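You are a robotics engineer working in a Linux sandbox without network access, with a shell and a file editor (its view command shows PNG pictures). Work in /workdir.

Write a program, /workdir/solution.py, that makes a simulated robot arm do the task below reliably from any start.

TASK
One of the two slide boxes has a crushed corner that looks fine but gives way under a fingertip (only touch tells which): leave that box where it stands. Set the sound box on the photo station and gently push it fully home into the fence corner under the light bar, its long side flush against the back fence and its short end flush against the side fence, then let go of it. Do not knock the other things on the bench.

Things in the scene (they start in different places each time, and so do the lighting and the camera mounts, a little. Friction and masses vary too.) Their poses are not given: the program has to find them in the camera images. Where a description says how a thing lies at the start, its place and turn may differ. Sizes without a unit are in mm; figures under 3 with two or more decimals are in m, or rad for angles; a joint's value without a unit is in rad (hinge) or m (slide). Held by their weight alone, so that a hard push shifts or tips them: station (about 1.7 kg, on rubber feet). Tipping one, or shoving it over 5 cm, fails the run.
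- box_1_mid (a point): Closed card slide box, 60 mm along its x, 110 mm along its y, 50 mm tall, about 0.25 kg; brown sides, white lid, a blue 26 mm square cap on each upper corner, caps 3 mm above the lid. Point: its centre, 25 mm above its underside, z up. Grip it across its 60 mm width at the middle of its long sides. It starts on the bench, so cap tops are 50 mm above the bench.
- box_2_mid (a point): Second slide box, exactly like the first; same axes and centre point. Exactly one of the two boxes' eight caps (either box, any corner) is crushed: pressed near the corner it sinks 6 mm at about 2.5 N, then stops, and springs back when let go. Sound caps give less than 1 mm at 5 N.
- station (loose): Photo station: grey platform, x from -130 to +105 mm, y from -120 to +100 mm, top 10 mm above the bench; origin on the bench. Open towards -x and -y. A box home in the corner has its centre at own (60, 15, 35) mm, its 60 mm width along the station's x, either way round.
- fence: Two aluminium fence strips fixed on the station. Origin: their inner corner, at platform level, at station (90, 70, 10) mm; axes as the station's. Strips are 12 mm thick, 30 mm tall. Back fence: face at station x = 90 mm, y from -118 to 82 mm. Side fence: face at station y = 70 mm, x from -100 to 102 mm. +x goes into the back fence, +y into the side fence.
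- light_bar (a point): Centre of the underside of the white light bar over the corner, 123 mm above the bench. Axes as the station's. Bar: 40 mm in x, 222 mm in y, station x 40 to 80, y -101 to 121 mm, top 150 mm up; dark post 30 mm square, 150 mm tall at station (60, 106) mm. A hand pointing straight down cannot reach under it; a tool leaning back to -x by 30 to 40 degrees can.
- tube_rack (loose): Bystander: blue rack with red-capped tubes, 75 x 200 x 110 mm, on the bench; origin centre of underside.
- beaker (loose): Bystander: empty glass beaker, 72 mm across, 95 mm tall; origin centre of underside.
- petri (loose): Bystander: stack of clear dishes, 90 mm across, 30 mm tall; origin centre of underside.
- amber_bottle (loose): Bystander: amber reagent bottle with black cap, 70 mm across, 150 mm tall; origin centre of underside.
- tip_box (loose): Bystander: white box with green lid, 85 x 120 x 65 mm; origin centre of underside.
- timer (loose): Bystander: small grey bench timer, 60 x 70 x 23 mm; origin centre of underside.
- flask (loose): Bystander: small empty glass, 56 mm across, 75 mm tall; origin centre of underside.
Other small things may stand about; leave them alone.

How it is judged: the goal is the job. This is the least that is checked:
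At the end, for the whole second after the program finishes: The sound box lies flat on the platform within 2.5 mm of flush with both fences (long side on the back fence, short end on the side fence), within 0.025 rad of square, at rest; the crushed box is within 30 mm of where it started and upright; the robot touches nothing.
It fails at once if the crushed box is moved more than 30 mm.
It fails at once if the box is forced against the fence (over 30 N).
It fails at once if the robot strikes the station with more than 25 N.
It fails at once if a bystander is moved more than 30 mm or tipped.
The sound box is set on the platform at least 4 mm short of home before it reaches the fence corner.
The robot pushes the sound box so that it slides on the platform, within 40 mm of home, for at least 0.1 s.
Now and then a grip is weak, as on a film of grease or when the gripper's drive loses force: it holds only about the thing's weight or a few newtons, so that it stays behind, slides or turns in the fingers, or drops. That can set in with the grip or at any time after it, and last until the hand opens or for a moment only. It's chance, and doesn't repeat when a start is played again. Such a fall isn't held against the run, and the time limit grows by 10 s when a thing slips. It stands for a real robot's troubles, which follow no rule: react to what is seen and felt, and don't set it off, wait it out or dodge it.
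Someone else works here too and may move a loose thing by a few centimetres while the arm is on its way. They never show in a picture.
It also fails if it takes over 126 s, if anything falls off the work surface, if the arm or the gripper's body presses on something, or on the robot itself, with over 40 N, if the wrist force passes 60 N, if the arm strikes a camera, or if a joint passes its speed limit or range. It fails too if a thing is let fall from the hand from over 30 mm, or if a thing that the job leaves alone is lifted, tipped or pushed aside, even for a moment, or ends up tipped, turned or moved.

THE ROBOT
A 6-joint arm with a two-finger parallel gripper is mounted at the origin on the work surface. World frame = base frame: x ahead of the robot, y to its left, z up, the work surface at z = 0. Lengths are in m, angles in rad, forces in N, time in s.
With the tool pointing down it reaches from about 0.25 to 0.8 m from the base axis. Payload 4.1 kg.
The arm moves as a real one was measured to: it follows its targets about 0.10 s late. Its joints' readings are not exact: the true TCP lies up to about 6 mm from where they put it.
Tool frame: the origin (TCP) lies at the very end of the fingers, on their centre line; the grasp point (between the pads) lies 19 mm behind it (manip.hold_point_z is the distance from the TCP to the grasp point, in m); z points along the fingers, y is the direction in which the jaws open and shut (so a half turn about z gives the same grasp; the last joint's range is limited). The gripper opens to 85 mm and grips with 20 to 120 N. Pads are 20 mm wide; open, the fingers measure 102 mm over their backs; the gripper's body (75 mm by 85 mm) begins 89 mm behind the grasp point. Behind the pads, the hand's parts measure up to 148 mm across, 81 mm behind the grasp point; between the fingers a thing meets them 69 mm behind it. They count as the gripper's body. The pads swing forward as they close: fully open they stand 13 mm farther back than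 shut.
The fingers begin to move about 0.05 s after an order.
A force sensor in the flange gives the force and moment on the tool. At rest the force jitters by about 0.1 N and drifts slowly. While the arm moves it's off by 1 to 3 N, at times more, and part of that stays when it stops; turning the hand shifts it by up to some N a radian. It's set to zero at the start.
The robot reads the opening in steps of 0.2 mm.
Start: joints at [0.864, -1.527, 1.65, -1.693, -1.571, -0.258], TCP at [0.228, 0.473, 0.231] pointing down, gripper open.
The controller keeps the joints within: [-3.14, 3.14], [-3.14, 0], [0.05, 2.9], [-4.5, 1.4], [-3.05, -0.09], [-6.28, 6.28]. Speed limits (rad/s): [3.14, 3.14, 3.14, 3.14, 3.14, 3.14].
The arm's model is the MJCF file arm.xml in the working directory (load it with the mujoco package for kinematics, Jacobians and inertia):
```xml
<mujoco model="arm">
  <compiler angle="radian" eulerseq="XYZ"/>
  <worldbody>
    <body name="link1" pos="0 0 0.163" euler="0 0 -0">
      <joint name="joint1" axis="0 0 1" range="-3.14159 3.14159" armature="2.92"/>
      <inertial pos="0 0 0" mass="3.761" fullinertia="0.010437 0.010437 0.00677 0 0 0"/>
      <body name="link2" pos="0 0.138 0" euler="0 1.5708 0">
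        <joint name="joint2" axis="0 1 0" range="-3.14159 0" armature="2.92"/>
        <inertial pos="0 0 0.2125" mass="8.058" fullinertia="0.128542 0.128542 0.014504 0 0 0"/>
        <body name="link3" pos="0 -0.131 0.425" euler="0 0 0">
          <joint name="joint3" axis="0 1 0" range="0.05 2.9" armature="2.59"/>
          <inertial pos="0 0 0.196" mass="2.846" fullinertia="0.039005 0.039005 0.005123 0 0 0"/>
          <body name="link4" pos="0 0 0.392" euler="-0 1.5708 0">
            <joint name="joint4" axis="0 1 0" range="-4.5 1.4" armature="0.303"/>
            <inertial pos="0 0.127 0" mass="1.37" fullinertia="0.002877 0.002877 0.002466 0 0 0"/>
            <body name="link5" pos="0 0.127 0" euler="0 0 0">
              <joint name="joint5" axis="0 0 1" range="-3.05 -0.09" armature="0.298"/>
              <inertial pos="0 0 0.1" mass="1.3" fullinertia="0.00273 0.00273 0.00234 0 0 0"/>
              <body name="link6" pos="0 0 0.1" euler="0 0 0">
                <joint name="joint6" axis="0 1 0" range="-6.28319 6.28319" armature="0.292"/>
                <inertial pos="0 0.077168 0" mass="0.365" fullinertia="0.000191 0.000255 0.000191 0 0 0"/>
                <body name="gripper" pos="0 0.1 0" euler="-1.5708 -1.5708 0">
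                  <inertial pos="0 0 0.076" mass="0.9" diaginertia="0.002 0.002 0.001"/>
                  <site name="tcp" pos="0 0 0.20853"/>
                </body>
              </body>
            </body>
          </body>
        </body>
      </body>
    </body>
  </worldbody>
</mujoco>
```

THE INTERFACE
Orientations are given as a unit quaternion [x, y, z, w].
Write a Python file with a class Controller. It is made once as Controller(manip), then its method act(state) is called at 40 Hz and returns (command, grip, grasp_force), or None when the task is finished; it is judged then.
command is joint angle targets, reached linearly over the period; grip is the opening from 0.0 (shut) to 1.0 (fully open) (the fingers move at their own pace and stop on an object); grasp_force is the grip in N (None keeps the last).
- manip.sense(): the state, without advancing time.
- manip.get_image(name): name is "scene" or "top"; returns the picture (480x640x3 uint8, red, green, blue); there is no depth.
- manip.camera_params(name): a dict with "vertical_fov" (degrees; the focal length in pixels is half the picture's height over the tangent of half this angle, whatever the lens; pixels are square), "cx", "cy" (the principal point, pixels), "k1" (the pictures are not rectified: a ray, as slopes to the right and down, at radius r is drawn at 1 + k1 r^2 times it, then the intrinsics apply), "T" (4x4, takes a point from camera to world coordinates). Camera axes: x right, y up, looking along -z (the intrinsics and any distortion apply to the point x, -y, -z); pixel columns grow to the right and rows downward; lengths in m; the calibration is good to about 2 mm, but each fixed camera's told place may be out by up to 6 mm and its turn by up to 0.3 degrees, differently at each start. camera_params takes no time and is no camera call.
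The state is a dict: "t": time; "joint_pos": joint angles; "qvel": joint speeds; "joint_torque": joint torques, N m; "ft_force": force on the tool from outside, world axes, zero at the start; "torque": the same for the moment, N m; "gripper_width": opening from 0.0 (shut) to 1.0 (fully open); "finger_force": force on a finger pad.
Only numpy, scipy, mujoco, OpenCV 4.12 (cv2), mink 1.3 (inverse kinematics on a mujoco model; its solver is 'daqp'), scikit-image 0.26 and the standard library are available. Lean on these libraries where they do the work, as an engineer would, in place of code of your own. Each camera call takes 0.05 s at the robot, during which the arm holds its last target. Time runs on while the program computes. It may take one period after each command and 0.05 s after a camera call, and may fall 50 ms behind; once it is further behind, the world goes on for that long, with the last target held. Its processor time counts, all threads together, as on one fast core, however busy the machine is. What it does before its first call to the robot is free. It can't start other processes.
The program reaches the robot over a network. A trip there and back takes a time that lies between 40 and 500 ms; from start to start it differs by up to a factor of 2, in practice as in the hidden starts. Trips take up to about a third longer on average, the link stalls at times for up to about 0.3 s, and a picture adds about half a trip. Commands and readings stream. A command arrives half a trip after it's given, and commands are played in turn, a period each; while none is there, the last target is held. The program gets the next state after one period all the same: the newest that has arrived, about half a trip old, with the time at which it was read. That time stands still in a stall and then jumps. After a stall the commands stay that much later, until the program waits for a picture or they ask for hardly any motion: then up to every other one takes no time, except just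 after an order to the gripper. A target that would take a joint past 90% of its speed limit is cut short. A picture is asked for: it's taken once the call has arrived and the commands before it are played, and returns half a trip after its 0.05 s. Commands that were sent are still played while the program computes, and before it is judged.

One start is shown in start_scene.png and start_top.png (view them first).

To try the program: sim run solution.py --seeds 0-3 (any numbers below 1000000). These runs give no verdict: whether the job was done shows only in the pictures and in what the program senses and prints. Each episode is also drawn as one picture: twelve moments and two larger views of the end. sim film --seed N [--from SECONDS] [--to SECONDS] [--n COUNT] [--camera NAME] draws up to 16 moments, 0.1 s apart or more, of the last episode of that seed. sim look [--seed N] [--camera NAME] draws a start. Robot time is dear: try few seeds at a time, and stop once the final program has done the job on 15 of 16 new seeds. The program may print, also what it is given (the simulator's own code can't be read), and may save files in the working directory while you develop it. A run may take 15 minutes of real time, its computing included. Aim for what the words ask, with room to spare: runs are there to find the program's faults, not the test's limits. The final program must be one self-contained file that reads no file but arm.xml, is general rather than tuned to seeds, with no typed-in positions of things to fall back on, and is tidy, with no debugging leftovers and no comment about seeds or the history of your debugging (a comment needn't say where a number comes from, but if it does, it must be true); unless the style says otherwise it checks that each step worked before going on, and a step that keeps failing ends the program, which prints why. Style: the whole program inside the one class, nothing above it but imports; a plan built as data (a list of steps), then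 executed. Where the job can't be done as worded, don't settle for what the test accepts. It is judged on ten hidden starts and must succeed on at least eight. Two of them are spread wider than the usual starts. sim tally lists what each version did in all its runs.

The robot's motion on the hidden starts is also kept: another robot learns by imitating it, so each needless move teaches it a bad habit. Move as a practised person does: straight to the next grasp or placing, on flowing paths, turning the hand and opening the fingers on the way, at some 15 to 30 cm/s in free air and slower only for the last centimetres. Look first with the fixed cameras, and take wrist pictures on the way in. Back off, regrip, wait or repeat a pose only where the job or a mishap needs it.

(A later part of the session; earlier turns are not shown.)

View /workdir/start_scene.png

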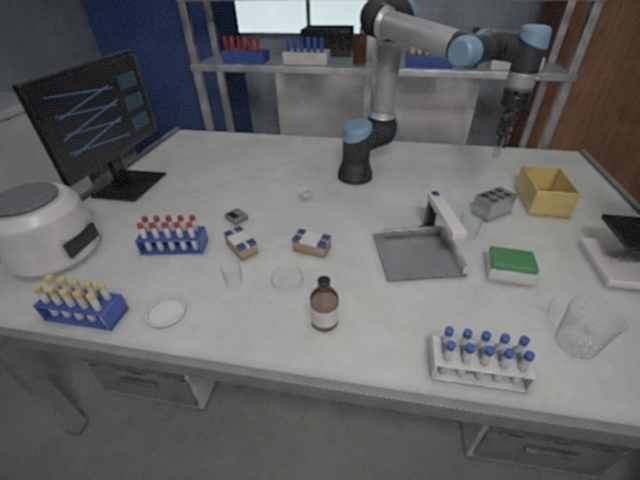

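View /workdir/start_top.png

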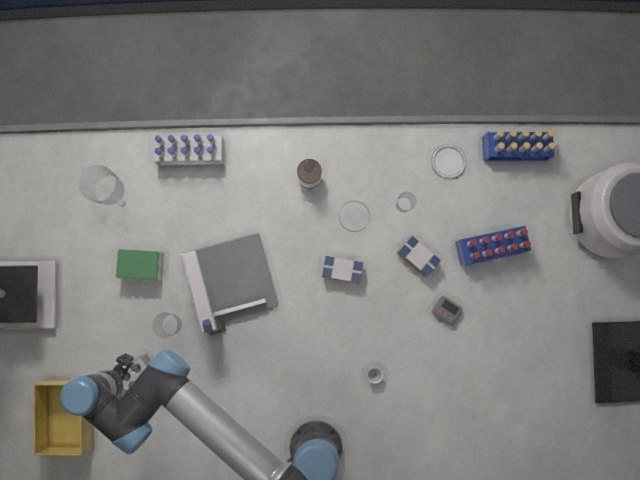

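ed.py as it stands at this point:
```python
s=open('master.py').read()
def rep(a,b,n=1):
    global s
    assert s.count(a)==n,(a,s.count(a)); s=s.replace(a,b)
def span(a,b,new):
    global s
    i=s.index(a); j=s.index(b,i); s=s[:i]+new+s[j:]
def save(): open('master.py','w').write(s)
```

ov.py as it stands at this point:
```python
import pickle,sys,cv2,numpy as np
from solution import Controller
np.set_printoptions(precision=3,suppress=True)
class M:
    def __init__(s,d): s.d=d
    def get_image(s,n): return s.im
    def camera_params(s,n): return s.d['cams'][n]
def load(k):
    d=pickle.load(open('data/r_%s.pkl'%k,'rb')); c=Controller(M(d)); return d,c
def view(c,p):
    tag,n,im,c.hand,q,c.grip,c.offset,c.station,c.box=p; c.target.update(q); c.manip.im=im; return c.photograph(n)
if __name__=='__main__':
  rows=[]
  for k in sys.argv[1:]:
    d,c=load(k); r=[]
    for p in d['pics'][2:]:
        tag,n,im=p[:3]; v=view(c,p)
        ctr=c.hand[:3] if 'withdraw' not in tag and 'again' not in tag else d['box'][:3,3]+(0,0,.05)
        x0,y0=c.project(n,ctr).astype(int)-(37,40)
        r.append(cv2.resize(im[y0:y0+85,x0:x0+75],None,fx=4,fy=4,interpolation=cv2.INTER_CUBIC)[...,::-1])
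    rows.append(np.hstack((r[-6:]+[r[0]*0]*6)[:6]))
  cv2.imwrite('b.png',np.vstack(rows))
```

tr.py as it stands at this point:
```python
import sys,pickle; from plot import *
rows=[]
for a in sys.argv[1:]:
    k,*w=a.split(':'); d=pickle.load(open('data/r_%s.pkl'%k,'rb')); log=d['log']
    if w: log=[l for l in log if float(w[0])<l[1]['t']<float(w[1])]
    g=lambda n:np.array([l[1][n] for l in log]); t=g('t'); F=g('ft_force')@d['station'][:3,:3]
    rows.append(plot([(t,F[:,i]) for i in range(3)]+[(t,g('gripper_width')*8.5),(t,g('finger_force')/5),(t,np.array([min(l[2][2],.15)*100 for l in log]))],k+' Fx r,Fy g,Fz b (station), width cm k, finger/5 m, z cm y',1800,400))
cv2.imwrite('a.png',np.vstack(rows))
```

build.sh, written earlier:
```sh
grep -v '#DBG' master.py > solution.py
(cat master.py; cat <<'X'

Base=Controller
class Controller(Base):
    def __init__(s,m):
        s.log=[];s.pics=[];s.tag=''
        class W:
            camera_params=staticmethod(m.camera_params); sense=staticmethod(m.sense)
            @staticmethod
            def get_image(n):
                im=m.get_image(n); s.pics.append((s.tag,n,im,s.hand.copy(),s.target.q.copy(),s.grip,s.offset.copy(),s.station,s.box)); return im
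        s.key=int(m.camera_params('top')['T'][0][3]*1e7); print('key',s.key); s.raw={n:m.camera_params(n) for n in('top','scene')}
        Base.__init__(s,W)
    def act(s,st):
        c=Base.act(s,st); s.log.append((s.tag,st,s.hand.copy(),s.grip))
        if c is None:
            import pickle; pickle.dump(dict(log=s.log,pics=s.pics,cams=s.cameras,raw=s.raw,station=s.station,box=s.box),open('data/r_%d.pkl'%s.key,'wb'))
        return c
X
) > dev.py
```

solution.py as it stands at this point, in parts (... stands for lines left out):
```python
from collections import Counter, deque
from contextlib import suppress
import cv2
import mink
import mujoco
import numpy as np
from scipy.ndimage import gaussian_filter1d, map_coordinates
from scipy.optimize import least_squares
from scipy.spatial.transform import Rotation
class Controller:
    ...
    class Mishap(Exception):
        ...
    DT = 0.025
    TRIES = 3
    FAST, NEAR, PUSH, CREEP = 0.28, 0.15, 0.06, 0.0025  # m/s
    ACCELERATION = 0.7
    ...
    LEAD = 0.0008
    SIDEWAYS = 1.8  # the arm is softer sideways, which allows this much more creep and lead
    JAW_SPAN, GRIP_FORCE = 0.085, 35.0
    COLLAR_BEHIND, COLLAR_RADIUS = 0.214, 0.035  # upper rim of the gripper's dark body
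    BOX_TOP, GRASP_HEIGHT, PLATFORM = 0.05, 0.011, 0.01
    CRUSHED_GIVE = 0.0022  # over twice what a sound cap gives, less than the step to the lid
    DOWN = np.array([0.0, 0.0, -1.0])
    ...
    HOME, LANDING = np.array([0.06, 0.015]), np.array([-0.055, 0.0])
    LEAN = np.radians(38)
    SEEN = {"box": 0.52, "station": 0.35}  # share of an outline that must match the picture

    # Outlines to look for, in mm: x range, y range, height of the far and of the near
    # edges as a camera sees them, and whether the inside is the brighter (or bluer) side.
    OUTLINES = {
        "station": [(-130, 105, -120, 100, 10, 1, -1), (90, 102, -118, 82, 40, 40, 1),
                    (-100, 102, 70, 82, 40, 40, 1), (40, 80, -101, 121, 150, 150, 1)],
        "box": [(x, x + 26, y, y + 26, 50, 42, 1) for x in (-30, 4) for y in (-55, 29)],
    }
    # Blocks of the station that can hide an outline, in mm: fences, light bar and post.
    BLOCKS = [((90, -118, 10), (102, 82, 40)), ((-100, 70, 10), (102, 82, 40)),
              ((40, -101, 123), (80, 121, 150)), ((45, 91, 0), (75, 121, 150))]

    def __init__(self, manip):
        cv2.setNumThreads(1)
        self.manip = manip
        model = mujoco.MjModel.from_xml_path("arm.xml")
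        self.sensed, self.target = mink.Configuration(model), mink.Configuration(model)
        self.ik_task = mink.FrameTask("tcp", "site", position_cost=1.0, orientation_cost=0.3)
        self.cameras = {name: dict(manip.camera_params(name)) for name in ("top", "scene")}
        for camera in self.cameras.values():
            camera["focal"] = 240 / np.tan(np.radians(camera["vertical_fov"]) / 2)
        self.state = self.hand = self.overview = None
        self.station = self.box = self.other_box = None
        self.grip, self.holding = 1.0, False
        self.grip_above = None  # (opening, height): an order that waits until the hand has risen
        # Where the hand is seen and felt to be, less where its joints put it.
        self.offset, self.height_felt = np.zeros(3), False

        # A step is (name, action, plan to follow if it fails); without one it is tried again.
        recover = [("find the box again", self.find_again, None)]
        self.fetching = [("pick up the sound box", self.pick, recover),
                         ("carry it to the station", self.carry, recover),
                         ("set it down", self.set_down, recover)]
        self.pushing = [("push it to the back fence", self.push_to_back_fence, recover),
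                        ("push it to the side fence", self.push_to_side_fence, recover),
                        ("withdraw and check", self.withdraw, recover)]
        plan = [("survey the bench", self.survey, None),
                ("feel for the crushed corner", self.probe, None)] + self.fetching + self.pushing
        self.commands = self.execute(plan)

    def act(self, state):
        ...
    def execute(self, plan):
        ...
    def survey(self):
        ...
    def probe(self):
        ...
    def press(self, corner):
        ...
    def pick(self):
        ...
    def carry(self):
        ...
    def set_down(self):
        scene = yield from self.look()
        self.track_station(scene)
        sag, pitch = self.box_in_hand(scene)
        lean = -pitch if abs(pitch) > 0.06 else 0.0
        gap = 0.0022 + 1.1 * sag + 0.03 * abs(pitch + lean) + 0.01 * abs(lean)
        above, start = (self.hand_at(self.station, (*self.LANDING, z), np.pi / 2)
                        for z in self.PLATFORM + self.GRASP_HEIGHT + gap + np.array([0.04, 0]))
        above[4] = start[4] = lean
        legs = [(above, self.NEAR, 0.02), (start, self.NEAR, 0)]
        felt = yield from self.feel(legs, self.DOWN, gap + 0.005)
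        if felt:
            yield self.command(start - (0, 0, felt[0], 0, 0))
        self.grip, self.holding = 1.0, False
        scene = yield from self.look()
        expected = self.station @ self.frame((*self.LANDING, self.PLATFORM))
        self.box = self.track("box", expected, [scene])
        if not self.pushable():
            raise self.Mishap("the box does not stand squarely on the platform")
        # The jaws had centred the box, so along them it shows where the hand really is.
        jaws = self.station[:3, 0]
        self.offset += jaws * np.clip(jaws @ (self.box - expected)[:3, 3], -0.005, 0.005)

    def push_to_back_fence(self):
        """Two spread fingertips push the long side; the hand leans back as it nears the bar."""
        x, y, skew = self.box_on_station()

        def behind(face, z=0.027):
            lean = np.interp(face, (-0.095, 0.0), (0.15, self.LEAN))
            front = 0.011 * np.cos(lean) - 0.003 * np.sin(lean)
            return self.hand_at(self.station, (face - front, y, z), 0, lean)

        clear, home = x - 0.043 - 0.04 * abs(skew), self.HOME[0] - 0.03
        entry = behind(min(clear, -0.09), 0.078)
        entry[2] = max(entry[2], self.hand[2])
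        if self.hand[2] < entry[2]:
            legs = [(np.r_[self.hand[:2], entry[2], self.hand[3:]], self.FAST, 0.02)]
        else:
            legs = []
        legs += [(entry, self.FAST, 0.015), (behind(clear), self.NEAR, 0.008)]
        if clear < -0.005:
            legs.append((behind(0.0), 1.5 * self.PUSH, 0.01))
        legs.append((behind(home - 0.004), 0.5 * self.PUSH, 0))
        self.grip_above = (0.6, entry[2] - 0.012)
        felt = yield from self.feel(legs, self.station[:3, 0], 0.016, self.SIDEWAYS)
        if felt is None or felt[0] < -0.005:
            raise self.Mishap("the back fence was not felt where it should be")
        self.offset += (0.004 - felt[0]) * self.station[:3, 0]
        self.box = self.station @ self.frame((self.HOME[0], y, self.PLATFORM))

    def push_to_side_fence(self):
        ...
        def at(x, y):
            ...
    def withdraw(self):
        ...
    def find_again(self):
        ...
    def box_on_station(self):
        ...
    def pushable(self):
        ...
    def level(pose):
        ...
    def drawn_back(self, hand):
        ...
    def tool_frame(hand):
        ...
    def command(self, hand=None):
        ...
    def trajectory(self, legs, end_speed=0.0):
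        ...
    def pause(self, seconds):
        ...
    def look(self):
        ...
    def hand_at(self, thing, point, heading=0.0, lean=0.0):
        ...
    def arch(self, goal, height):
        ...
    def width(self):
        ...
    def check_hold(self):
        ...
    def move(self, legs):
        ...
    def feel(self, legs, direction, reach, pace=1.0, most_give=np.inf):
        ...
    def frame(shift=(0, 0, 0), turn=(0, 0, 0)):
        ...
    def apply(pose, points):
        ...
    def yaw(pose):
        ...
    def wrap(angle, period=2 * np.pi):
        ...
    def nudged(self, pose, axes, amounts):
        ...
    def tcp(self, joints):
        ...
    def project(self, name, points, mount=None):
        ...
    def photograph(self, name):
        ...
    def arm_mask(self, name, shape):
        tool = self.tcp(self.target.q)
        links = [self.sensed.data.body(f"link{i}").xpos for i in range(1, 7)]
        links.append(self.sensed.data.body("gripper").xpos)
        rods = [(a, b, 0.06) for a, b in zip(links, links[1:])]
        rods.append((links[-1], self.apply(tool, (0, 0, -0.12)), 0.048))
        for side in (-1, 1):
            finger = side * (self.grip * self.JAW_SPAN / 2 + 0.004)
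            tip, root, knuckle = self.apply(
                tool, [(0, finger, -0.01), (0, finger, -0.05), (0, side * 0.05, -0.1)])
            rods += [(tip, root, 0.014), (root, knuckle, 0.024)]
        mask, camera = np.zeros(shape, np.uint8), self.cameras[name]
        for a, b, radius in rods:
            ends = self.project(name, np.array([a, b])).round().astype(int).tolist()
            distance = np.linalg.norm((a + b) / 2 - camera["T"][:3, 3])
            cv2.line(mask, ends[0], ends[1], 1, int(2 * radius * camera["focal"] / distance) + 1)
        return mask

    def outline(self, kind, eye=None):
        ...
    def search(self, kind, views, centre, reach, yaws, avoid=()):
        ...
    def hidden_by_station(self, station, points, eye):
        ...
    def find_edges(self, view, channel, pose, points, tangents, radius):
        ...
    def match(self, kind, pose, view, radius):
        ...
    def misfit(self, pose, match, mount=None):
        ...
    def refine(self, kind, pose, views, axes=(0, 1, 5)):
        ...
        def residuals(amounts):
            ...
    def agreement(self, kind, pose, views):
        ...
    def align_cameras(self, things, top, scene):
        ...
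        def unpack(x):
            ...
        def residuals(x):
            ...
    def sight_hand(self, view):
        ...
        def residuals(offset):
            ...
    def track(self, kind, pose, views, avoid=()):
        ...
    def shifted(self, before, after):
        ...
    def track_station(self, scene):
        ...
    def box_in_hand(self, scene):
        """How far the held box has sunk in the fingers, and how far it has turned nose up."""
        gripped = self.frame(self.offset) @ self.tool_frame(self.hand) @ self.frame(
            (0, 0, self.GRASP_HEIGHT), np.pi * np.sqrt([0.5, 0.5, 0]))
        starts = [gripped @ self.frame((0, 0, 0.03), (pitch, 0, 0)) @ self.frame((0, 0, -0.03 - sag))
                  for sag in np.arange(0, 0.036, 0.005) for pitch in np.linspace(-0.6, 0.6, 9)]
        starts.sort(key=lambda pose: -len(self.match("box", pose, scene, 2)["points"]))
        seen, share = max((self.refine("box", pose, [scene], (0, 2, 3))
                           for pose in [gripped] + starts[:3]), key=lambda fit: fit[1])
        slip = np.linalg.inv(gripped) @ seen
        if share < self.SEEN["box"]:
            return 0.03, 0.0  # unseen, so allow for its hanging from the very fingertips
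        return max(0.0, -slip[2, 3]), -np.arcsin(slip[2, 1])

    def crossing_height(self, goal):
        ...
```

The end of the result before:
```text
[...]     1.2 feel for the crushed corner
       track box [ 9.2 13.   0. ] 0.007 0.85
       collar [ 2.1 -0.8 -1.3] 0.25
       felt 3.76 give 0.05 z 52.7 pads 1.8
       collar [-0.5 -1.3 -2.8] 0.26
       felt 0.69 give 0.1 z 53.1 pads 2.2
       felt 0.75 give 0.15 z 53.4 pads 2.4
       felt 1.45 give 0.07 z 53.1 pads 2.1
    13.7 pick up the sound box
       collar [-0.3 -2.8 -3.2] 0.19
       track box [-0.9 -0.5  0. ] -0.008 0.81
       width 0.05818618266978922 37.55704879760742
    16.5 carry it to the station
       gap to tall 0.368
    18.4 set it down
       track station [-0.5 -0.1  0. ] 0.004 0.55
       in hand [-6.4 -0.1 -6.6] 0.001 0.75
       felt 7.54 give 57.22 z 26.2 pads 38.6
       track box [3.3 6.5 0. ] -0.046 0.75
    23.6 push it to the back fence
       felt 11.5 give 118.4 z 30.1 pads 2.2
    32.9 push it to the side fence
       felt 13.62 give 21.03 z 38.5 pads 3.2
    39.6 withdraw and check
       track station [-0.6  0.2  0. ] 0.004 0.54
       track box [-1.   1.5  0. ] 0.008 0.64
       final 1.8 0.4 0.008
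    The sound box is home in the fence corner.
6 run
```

```bash
cd /workdir; python - <<'E'
from ed import *
rep("            finger = side * (self.grip * self.JAW_SPAN / 2 + 0.004)\n","            finger = side * (opening / 2 + 0.005)\n")
rep("        for side in (-1, 1):\n            finger","        opening = self.width() if self.holding else self.grip * self.JAW_SPAN\n        for side in (-1, 1):\n            finger")
rep("(0, side * 0.05, -0.1)])","(0, side * 0.055, -0.1)])")
rep("[(tip, root, 0.014), (root, knuckle, 0.024)]","[(tip, root, 0.011), (root, knuckle, 0.018)]")
rep("(0, 0, -0.12)), 0.048)","(0, 0, -0.135)), 0.045)")
span("        # The jaws had centred","\n    def push_to_back","")
rep("front = 0.011 * np.cos(lean) - 0.003 * np.sin(lean)","front = 0.01 * np.cos(lean) - 0.004 * np.sin(lean)")
rep('''        starts.sort(key=lambda pose: -len(self.match("box", pose, scene, 2)["points"]))
''','''
        def support(pose):
            return len(self.match("box", pose, scene, 1.5)["points"])

        starts.sort(key=support, reverse=True)
''')
rep("for pose in [gripped] + starts[:3]), key=lambda fit: fit[1])","for pose in [gripped] + starts[:3]), key=lambda fit: support(fit[0]))")
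save()
E
sh build.sh; cat > ih.py <<'E'
import ov,glob,master; from ov import *
ov.Controller=master.Controller
for f in sorted(glob.glob('data/r_*')):
    d,c=load(f[7:-4]); p=[p for p in d['pics'] if p[0]=='set it down']
    if not p: continue
    c.holding=True; c.state={'gripper_width':.685}; v=view(c,p[0]); print(f,end=''); c.box_in_hand(v)
E
python ih.py
cat > audit.txt <<'E'

Logged=Controller
class Controller(Logged):
    def withdraw(s):
        yield from Logged.withdraw(s)
        s.tag='audit'; print('AUDIT')
        at=lambda x,y,z=.03:s.hand_at(s.station,(x,y,z),0,s.LEAN)
        for y in(-.03,.05,-.03):
            yield from s.move([(s.hand-np.r_[.015*s.station[:3,0],0,0],.15,.005),(at(.005,y),.15,0)])
            yield from s.feel([(at(.0185,y),.05,0)],s.station[:3,0],.012,1.3)
        yield from s.push_to_side_fence()
        free=s.hand-np.r_[.012*s.station[:3,1],0,0]
        yield from s.move([(free,.15,.006),(s.drawn_back(free),.28,0)])
E
cat dev.py audit.txt > audit.py; sim run audit.py --seeds 5,7,9,10 | grep -v drawn
```

```text
data/r_3910614.pkl   in hand [-1.9 -0.   1.6] 0.022 0.68
data/r_3942651.pkl   in hand [ 4.5 -0.  -2.1] 0.006 0.64
data/r_3953212.pkl   in hand [-1.2  0.1  6.5] 0.096 0.96
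data/r_4042184.pkl   in hand [ 3.2 -0.  -1.7] -0.003 0.65
data/r_4056945.pkl   in hand [ 1.4 -0.   1.8] 0.004 0.79
data/r_4117711.pkl   in hand [-0.8 -0.   0.6] 0.003 0.93
data/r_4187242.pkl   in hand [ 1.6 -0.  -2. ] 0.005 0.76
data/r_4262180.pkl   in hand [-4.9 -0.  -5.6] 0.008 0.67
data/r_4313850.pkl   in hand [ 1.3  0.  -2.1] -0.009 0.71
seed 5: ran (54.43 s, 0.41 s of it while the program computed)
  peaks (forces smoothed over 0.04 s; joint_speed as a share of its limit): {'wrist_N': 14.23, 'joint_speed': 0.52}
  printed:
    key 4042184
    0.0 survey the bench
       [array([0.538, 0.313, 1.711]), array([ 0.531, -0.146,  2.362]), array([ 0.532, -0.306,  2.795])]
    1.2 feel for the crushed corner
       track box [0.4 0.2 0. ] 0.003 0.75
       collar [ 3.   1.2 -2. ] 0.29
       felt 3.56 give 0.07 z 52.9 pads 2.6
       collar [ 1.2  0.7 -3. ] 0.29
       felt 0.72 give 0.15 z 53.3 pads 3.3
       felt 0.68 give 0.07 z 53.8 pads 2.1
       felt 1.43 give 0.09 z 53.4 pads 2.8
    13.3 pick up the sound box
       collar [ 2.9  1.7 -3.5] 0.34
       track box [ 0.6 -0.9  0. ] -0.03 0.71
       width 0.05818618266978922 37.493823543190956
    16.2 carry it to the station
       gap to tall 0.353
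    Could not carry it to the station: the box slipped out of the fingers.
    16.9 find the box again
       track box [ 0.7 -0.7  0. ] 0.001 0.73
    17.0 pick up the sound box
       collar [ 2.5  1.9 -3.5] 0.38
       track box [0.  0.1 0. ] -0.0 0.71
       width 0.05818618266978922 37.421876192092896
    20.0 carry it to the station
       gap to tall 0.352
    22.4 set it down
       track station [-1.   0.2  0. ] 0.0 0.75
       in hand [ 0.5 -5.3 -4.6] 0.061 0.63
       felt -2.4 give 49.69 z 34.8 pads 43.2
       track box [-0.6  1.1  0. ] -0.018 0.7
    24.3 push it to the back fence
       felt 6.61 give 119.68 z 30.4 pads 2.4
    32.1 push it to the side fence
       felt 6.84 give 13.25 z 38.7 pads 2.6
    36.5 withdraw and check
       track station [-0.7  0.7  0. ] 0.003 0.76
       track box [0.9 3.  0. ] -0.034 0.7
       final 2.9 -1.3 -0.034
    AUDIT
       felt 3.7 give 0.6 z 33.5 pads 2.3
       felt 3.64 give 0.66 z 33.4 pads 2.3
       felt 3.65 give 0.54 z 33.5 pads 2.1
       felt 6.48 give 0.24 z 38.6 pads 2.0
    The sound box is home in the fence corner.
seed 7: ran (22.02 s, 0.32 s of it while the program computed)
  peaks (forces smoothed over 0.04 s; joint_speed as a share of its limit): {'wrist_N': 16.18, 'joint_speed': 0.25}
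  printed:
    key 3910614
    0.0 survey the bench
       [array([0.465, 0.289, 1.692]), array([ 0.476, -0.081,  2.742]), array([ 0.459, -0.332,  2.222])]
    1.0 feel for the crushed corner
       track box [ 1. -1.  0.] -0.004 0.73
       collar [ 2.1  0.  -0.5] 0.37
       felt 4.09 give 0.07 z 52.4 pads 1.8
       collar [-1.4 -0.8 -2.5] 0.41
       felt 2.74 give 2.21 z 50.7 pads 0.6
    9.7 pick up the sound box
       gap to tall 0.118
       collar [ 4.   0.9 -2.9] 0.37
       track box [ 0.9 -0.8  0. ] -0.01 0.71
       width 0.07162792740046839 0.0
    Could not pick up the sound box: the fingers did not close on the box's width.
    13.6 find the box again
       track box [-2.5  3.3  0. ] 0.029 0.65
    13.7 pick up the sound box
       collar [ 2.7  0.3 -3. ] 0.38
       track box [ 0.8 -1.1  0. ] -0.028 0.83
       width 0.07420579625292739 0.0
    Could not pick up the sound box: the fingers did not close on the box's width.
    17.1 find the box again
       track box [-2.4  3.1  0. ] -0.013 0.61
    17.2 pick up the sound box
       collar [ 2.9  0.4 -3. ] 0.33
       track box [ 1.4 -1.5  0. ] 0.022 0.81
       width 0.07420579625292739 0.0
    Could not pick up the sound box: the fingers did not close on the box's width.
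    Giving up after 3 tries.
seed 9: ran (59.06 s, 0.41 s of it while the program computed)
  peaks (forces smoothed over 0.04 s; joint_speed as a share of its limit): {'wrist_N': 13.22, 'joint_speed': 0.66}; upsets: ['box_1 was moved 22 mm at 4.5 s']
  printed:
    key 4046310
    0.0 survey the bench
       [array([0.628, 0.228, 1.897]), array([ 0.521, -0.144,  1.392]), array([ 0.482, -0.285,  2.464])]
    1.3 feel for the crushed corner
       track box [-18.1  -9.9   0. ] -0.0 0.71
       collar [ 0.7  4.9 -1.8] 0.3
       felt 3.8 give 0.11 z 52.7 pads 2.1
       collar [-1.   4.4 -2.8] 0.29
       felt 1.13 give 0.05 z 52.7 pads 2.7
       felt 0.17 give 0.0 z 53.6 pads 1.9
       felt 0.98 give 0.09 z 53.6 pads 2.4
    14.4 pick up the sound box
       collar [-1.4  4.1 -3.7] 0.28
       track box [ 1.  -0.7  0. ] -0.024 0.69
       width 0.05818618266978922 37.62699767947197
    17.4 carry it to the station
       gap to tall 0.44
    19.7 set it down
       track station [-0.6  0.   0. ] 0.008 0.68
       in hand [ 1.9  0.  -2.5] -0.019 0.74
       felt 3.26 give 55.42 z 27.0 pads 38.5
       track box [-1.4 -0.6  0. ] 0.02 0.69
    23.5 push it to the back fence
       felt 5.73 give 119.46 z 30.6 pads 2.6
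    31.6 push it to the side fence
       felt 9.91 give 14.41 z 38.9 pads 2.6
    37.7 withdraw and check
       track station [-1.2  0.5  0. ] 0.006 0.68
       track box [-1.8  4.5  0. ] -0.002 0.56
       final 4.8 0.2 -0.002
    AUDIT
       felt 3.96 give 0.59 z 33.7 pads 2.2
       felt 3.38 give 0.61 z 33.6 pads 2.2
       felt 3.94 give 0.56 z 33.6 pads 2.1
       felt 9.18 give 0.3 z 38.8 pads 2.0
    The sound box is home in the fence corner.
seed 10: ran (48.13 s, 0.38 s of it while the program computed)
  peaks (forces smoothed over 0.04 s; joint_speed as a share of its limit): {'wrist_N': 12.74, 'joint_speed': 0.54}
  printed:
    key 4310718
    0.0 survey the bench
       [array([0.642, 0.173, 1.655]), array([ 0.473, -0.15 ,  3.044]), array([ 0.443, -0.34 ,  1.844])]
    0.9 feel for the crushed corner
       track box [ 1.4 -0.1  0. ] -0.01 0.79
       collar [ 2.4  5.1 -2.7] 0.34
       felt 3.73 give 0.08 z 52.8 pads 1.9
       collar [ 2.1  5.  -2.9] 0.34
       felt 2.88 give 2.26 z 51.0 pads 0.6
    9.8 pick up the sound box
       gap to tall 0.233
       collar [ 2.6  6.2 -3.3] 0.21
       track box [1.1 1.2 0. ] 0.002 0.85
       width 0.05818618266978922 37.500029280781746
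    13.6 carry it to the station
       gap to tall 0.232
    16.2 set it down
       track station [ 0.2 -0.7  0. ] 0.0 0.63
       in hand [ 0.9 -0.  -1. ] -0.005 0.88
       felt 1.32 give 54.99 z 26.4 pads 38.5
       track box [-2.8  1.4  0. ] -0.008 0.78
    18.6 push it to the back fence
       felt 5.48 give 119.53 z 30.1 pads 2.8
    25.7 push it to the side fence
       felt 7.31 give 13.21 z 38.5 pads 3.0
    30.2 withdraw and check
       track station [-0.4 -0.2  0. ] -0.002 0.68
       track box [-0.1  3.5  0. ] 0.008 0.72
       final 3.5 -0.2 0.008
    AUDIT
       felt 4.77 give 0.53 z 33.3 pads 2.0
       felt 4.36 give 0.61 z 33.2 pads 2.2
       felt 4.78 give 0.54 z 33.3 pads 2.1
       felt 7.46 give 0.26 z 38.4 pads 2.0
    The sound box is home in the fence corner.
4 run
```

```bash
cd /workdir; python tr.py 4042184:15:26 4313850:14.5:27; python ov.py 4042184 3953212 4262180 4046310
cat > ev.py <<'E'
import ov,glob,importlib; from ov import *
src=open('solution.py').read()
for name,reps in [('w.8',[]),('w1',[('else 0.8','else 1.0')]),('w1 band',[('else 0.8','else 1.0'),('(x, x + 26,','(x, x + 60,'),('(-30, 4)','(-30,)')]),('w.9 band',[('else 0.8','else 0.9'),('(x, x + 26,','(x, x + 60,'),('(-30, 4)','(-30,)')])]:
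  s=src
  for a,b in reps: assert a in s; s=s.replace(a,b)
  g={}; exec(s,g); ov.Controller=g['Controller']; print(name)
  for f in sorted(glob.glob('data/r_*')):
    d,c=load(f[7:-4]); p=[p for p in d['pics'] if p[0]=='set it down']
    if not p: continue
    c.holding=True; c.state={'gripper_width':.685}; v=view(c,p[0]); sag,pitch=c.box_in_hand(v); c.holding=False
    v=view(c,p[-1]); c.box,s1=c.refine('box',c.station@c.frame((*c.LANDING,.01)),[v]); a=np.array(c.box_on_station())-(*c.LANDING,0)
    vs=[view(c,q) for q in d['pics'][-2:]]; c.station=c.track('station',c.station,vs); c.box,s2=c.refine('box',c.station@c.frame((*c.HOME,.01)),vs); b=np.array(c.box_on_station())-(*c.HOME,0)
    print(f[7:-4],'%5.1f %6.3f | %5.1f %5.1f %5.0f %.2f | %5.1f %5.1f %5.0f %.2f'%(sag*1e3,pitch,*a*1e3,s1,*b*1e3,s2))
E
python ev.py
```

View /workdir/a.png

View /workdir/b.png

```text
w.8
3942651   2.1  0.006 |   1.6  -0.1    18 0.62 |  -0.9  -0.3    -6 0.66
3953212   0.0  0.096 |   2.3   3.3     9 0.77 |   3.3  -0.5    -6 0.86
4042184   8.6 -0.039 |   1.2   0.5   -18 0.70 |   2.9  -1.3   -34 0.70
4046310   2.5 -0.019 |   0.7   1.5    -2 0.67 |   4.8   0.2    -2 0.56
4056945   0.0  0.004 |   3.0   3.9    12 0.68 |   1.2  -0.3    23 0.79
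4117711   0.0  0.003 |   2.3   1.5     9 0.79 |   0.7   0.8     6 0.78
4187242   2.0  0.005 |   0.9  -0.4    39 0.74 |   1.7   0.1    13 0.60
4262180   5.6  0.008 |   2.0  -4.4    45 0.74 |   1.8   0.4     8 0.61
4310718   1.0 -0.005 |   1.7   2.7    -8 0.78 |   3.5  -0.2     8 0.72
4313850   2.1 -0.009 |   5.4  -0.6   -31 0.63 |   1.9  -0.9   -14 0.72
w1
3942651   0.0 -0.103 |   5.6  -0.7   -64 0.61 |  -0.2   0.5     3 0.62
3953212  30.0  0.000 |   3.8   3.8    40 0.37 |   3.6  -0.8   -20 0.85
4042184   7.6 -0.034 |  -0.1   1.5    19 0.64 |   3.5  -0.2    -6 0.73
4046310   1.8 -0.027 |   3.4   2.2   -54 0.44 |   4.2   2.1    -7 0.53
4056945   0.0  0.006 |   1.4   4.0    -1 0.67 |   1.4  -0.3    -0 0.85
4117711   0.0  0.012 |   2.6   1.8     8 0.65 |   0.5   1.4     7 0.67
4187242   0.0  0.001 |   0.4  -0.5    61 0.54 |   3.0   0.6    -3 0.53
4262180   4.8 -0.001 |   3.0  -3.9    15 0.55 |   1.8   1.1    14 0.55
4310718   0.1 -0.007 |   1.1   2.8   -13 0.59 |   3.7   0.4     4 0.74
4313850  30.0  0.000 |   3.6  -0.5    29 0.35 |   2.6  -0.4    -3 0.53
w1 band
3942651   2.0  0.003 |   3.3  -0.4     8 0.71 |   0.4   0.2    -2 0.69
3953212  30.0  0.000 |   4.0   3.6    22 0.45 |   3.8  -1.0   -15 0.87
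4042184   7.8 -0.029 |   0.3   1.3    10 0.79 |   2.9  -0.1   -10 0.85
4046310   2.5 -0.027 |   1.6   1.8    12 0.66 |   3.7   1.8     1 0.66
4056945   0.0  0.004 |   2.4   3.8    -2 0.73 |   1.4  -0.4    -4 0.92
4117711   0.0  0.017 |   2.7   1.9    -2 0.79 |   0.6   1.6    10 0.77
4187242   2.0  0.003 |   2.3  -0.7    18 0.69 |   2.8   0.5    -7 0.66
4262180   4.9  0.004 |   2.5  -4.0    15 0.71 |   2.2   1.0     7 0.67
4310718   0.2  0.000 |   1.5   2.7     1 0.67 |   3.7   0.3     3 0.74
4313850  30.0  0.000 |   3.9  -0.5    25 0.48 |   2.6  -0.5    -5 0.59
w.9 band
3942651   2.1  0.006 |   3.4  -0.3    -3 0.64 |   0.1  -0.3   -10 0.67
3953212   0.0  0.106 |   2.4   3.2    21 0.67 |   3.6  -0.5    -7 0.84
4042184   8.3 -0.035 |   0.7   0.8    -6 0.77 |   2.6  -1.0   -21 0.75
4046310   2.8 -0.023 |   2.0   1.2    -5 0.68 |   3.4   0.5    -6 0.66
4056945   0.0  0.003 |   2.7   4.0     8 0.73 |   1.0  -0.4    16 0.78
4117711   0.0  0.009 |   2.3   1.8     6 0.82 |   0.6   1.0     7 0.77
4187242   2.1  0.004 |   1.3  -0.4    37 0.74 |   2.4   0.3    -2 0.61
4262180   5.6  0.003 |   2.2  -4.5    22 0.77 |   2.1   0.6     1 0.72
4310718   0.7 -0.001 |   1.2   2.5     8 0.73 |   3.6  -0.1     5 0.73
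4313850   3.2  0.003 |   3.5  -0.6    15 0.69 |   2.3  -0.8    -9 0.65
```

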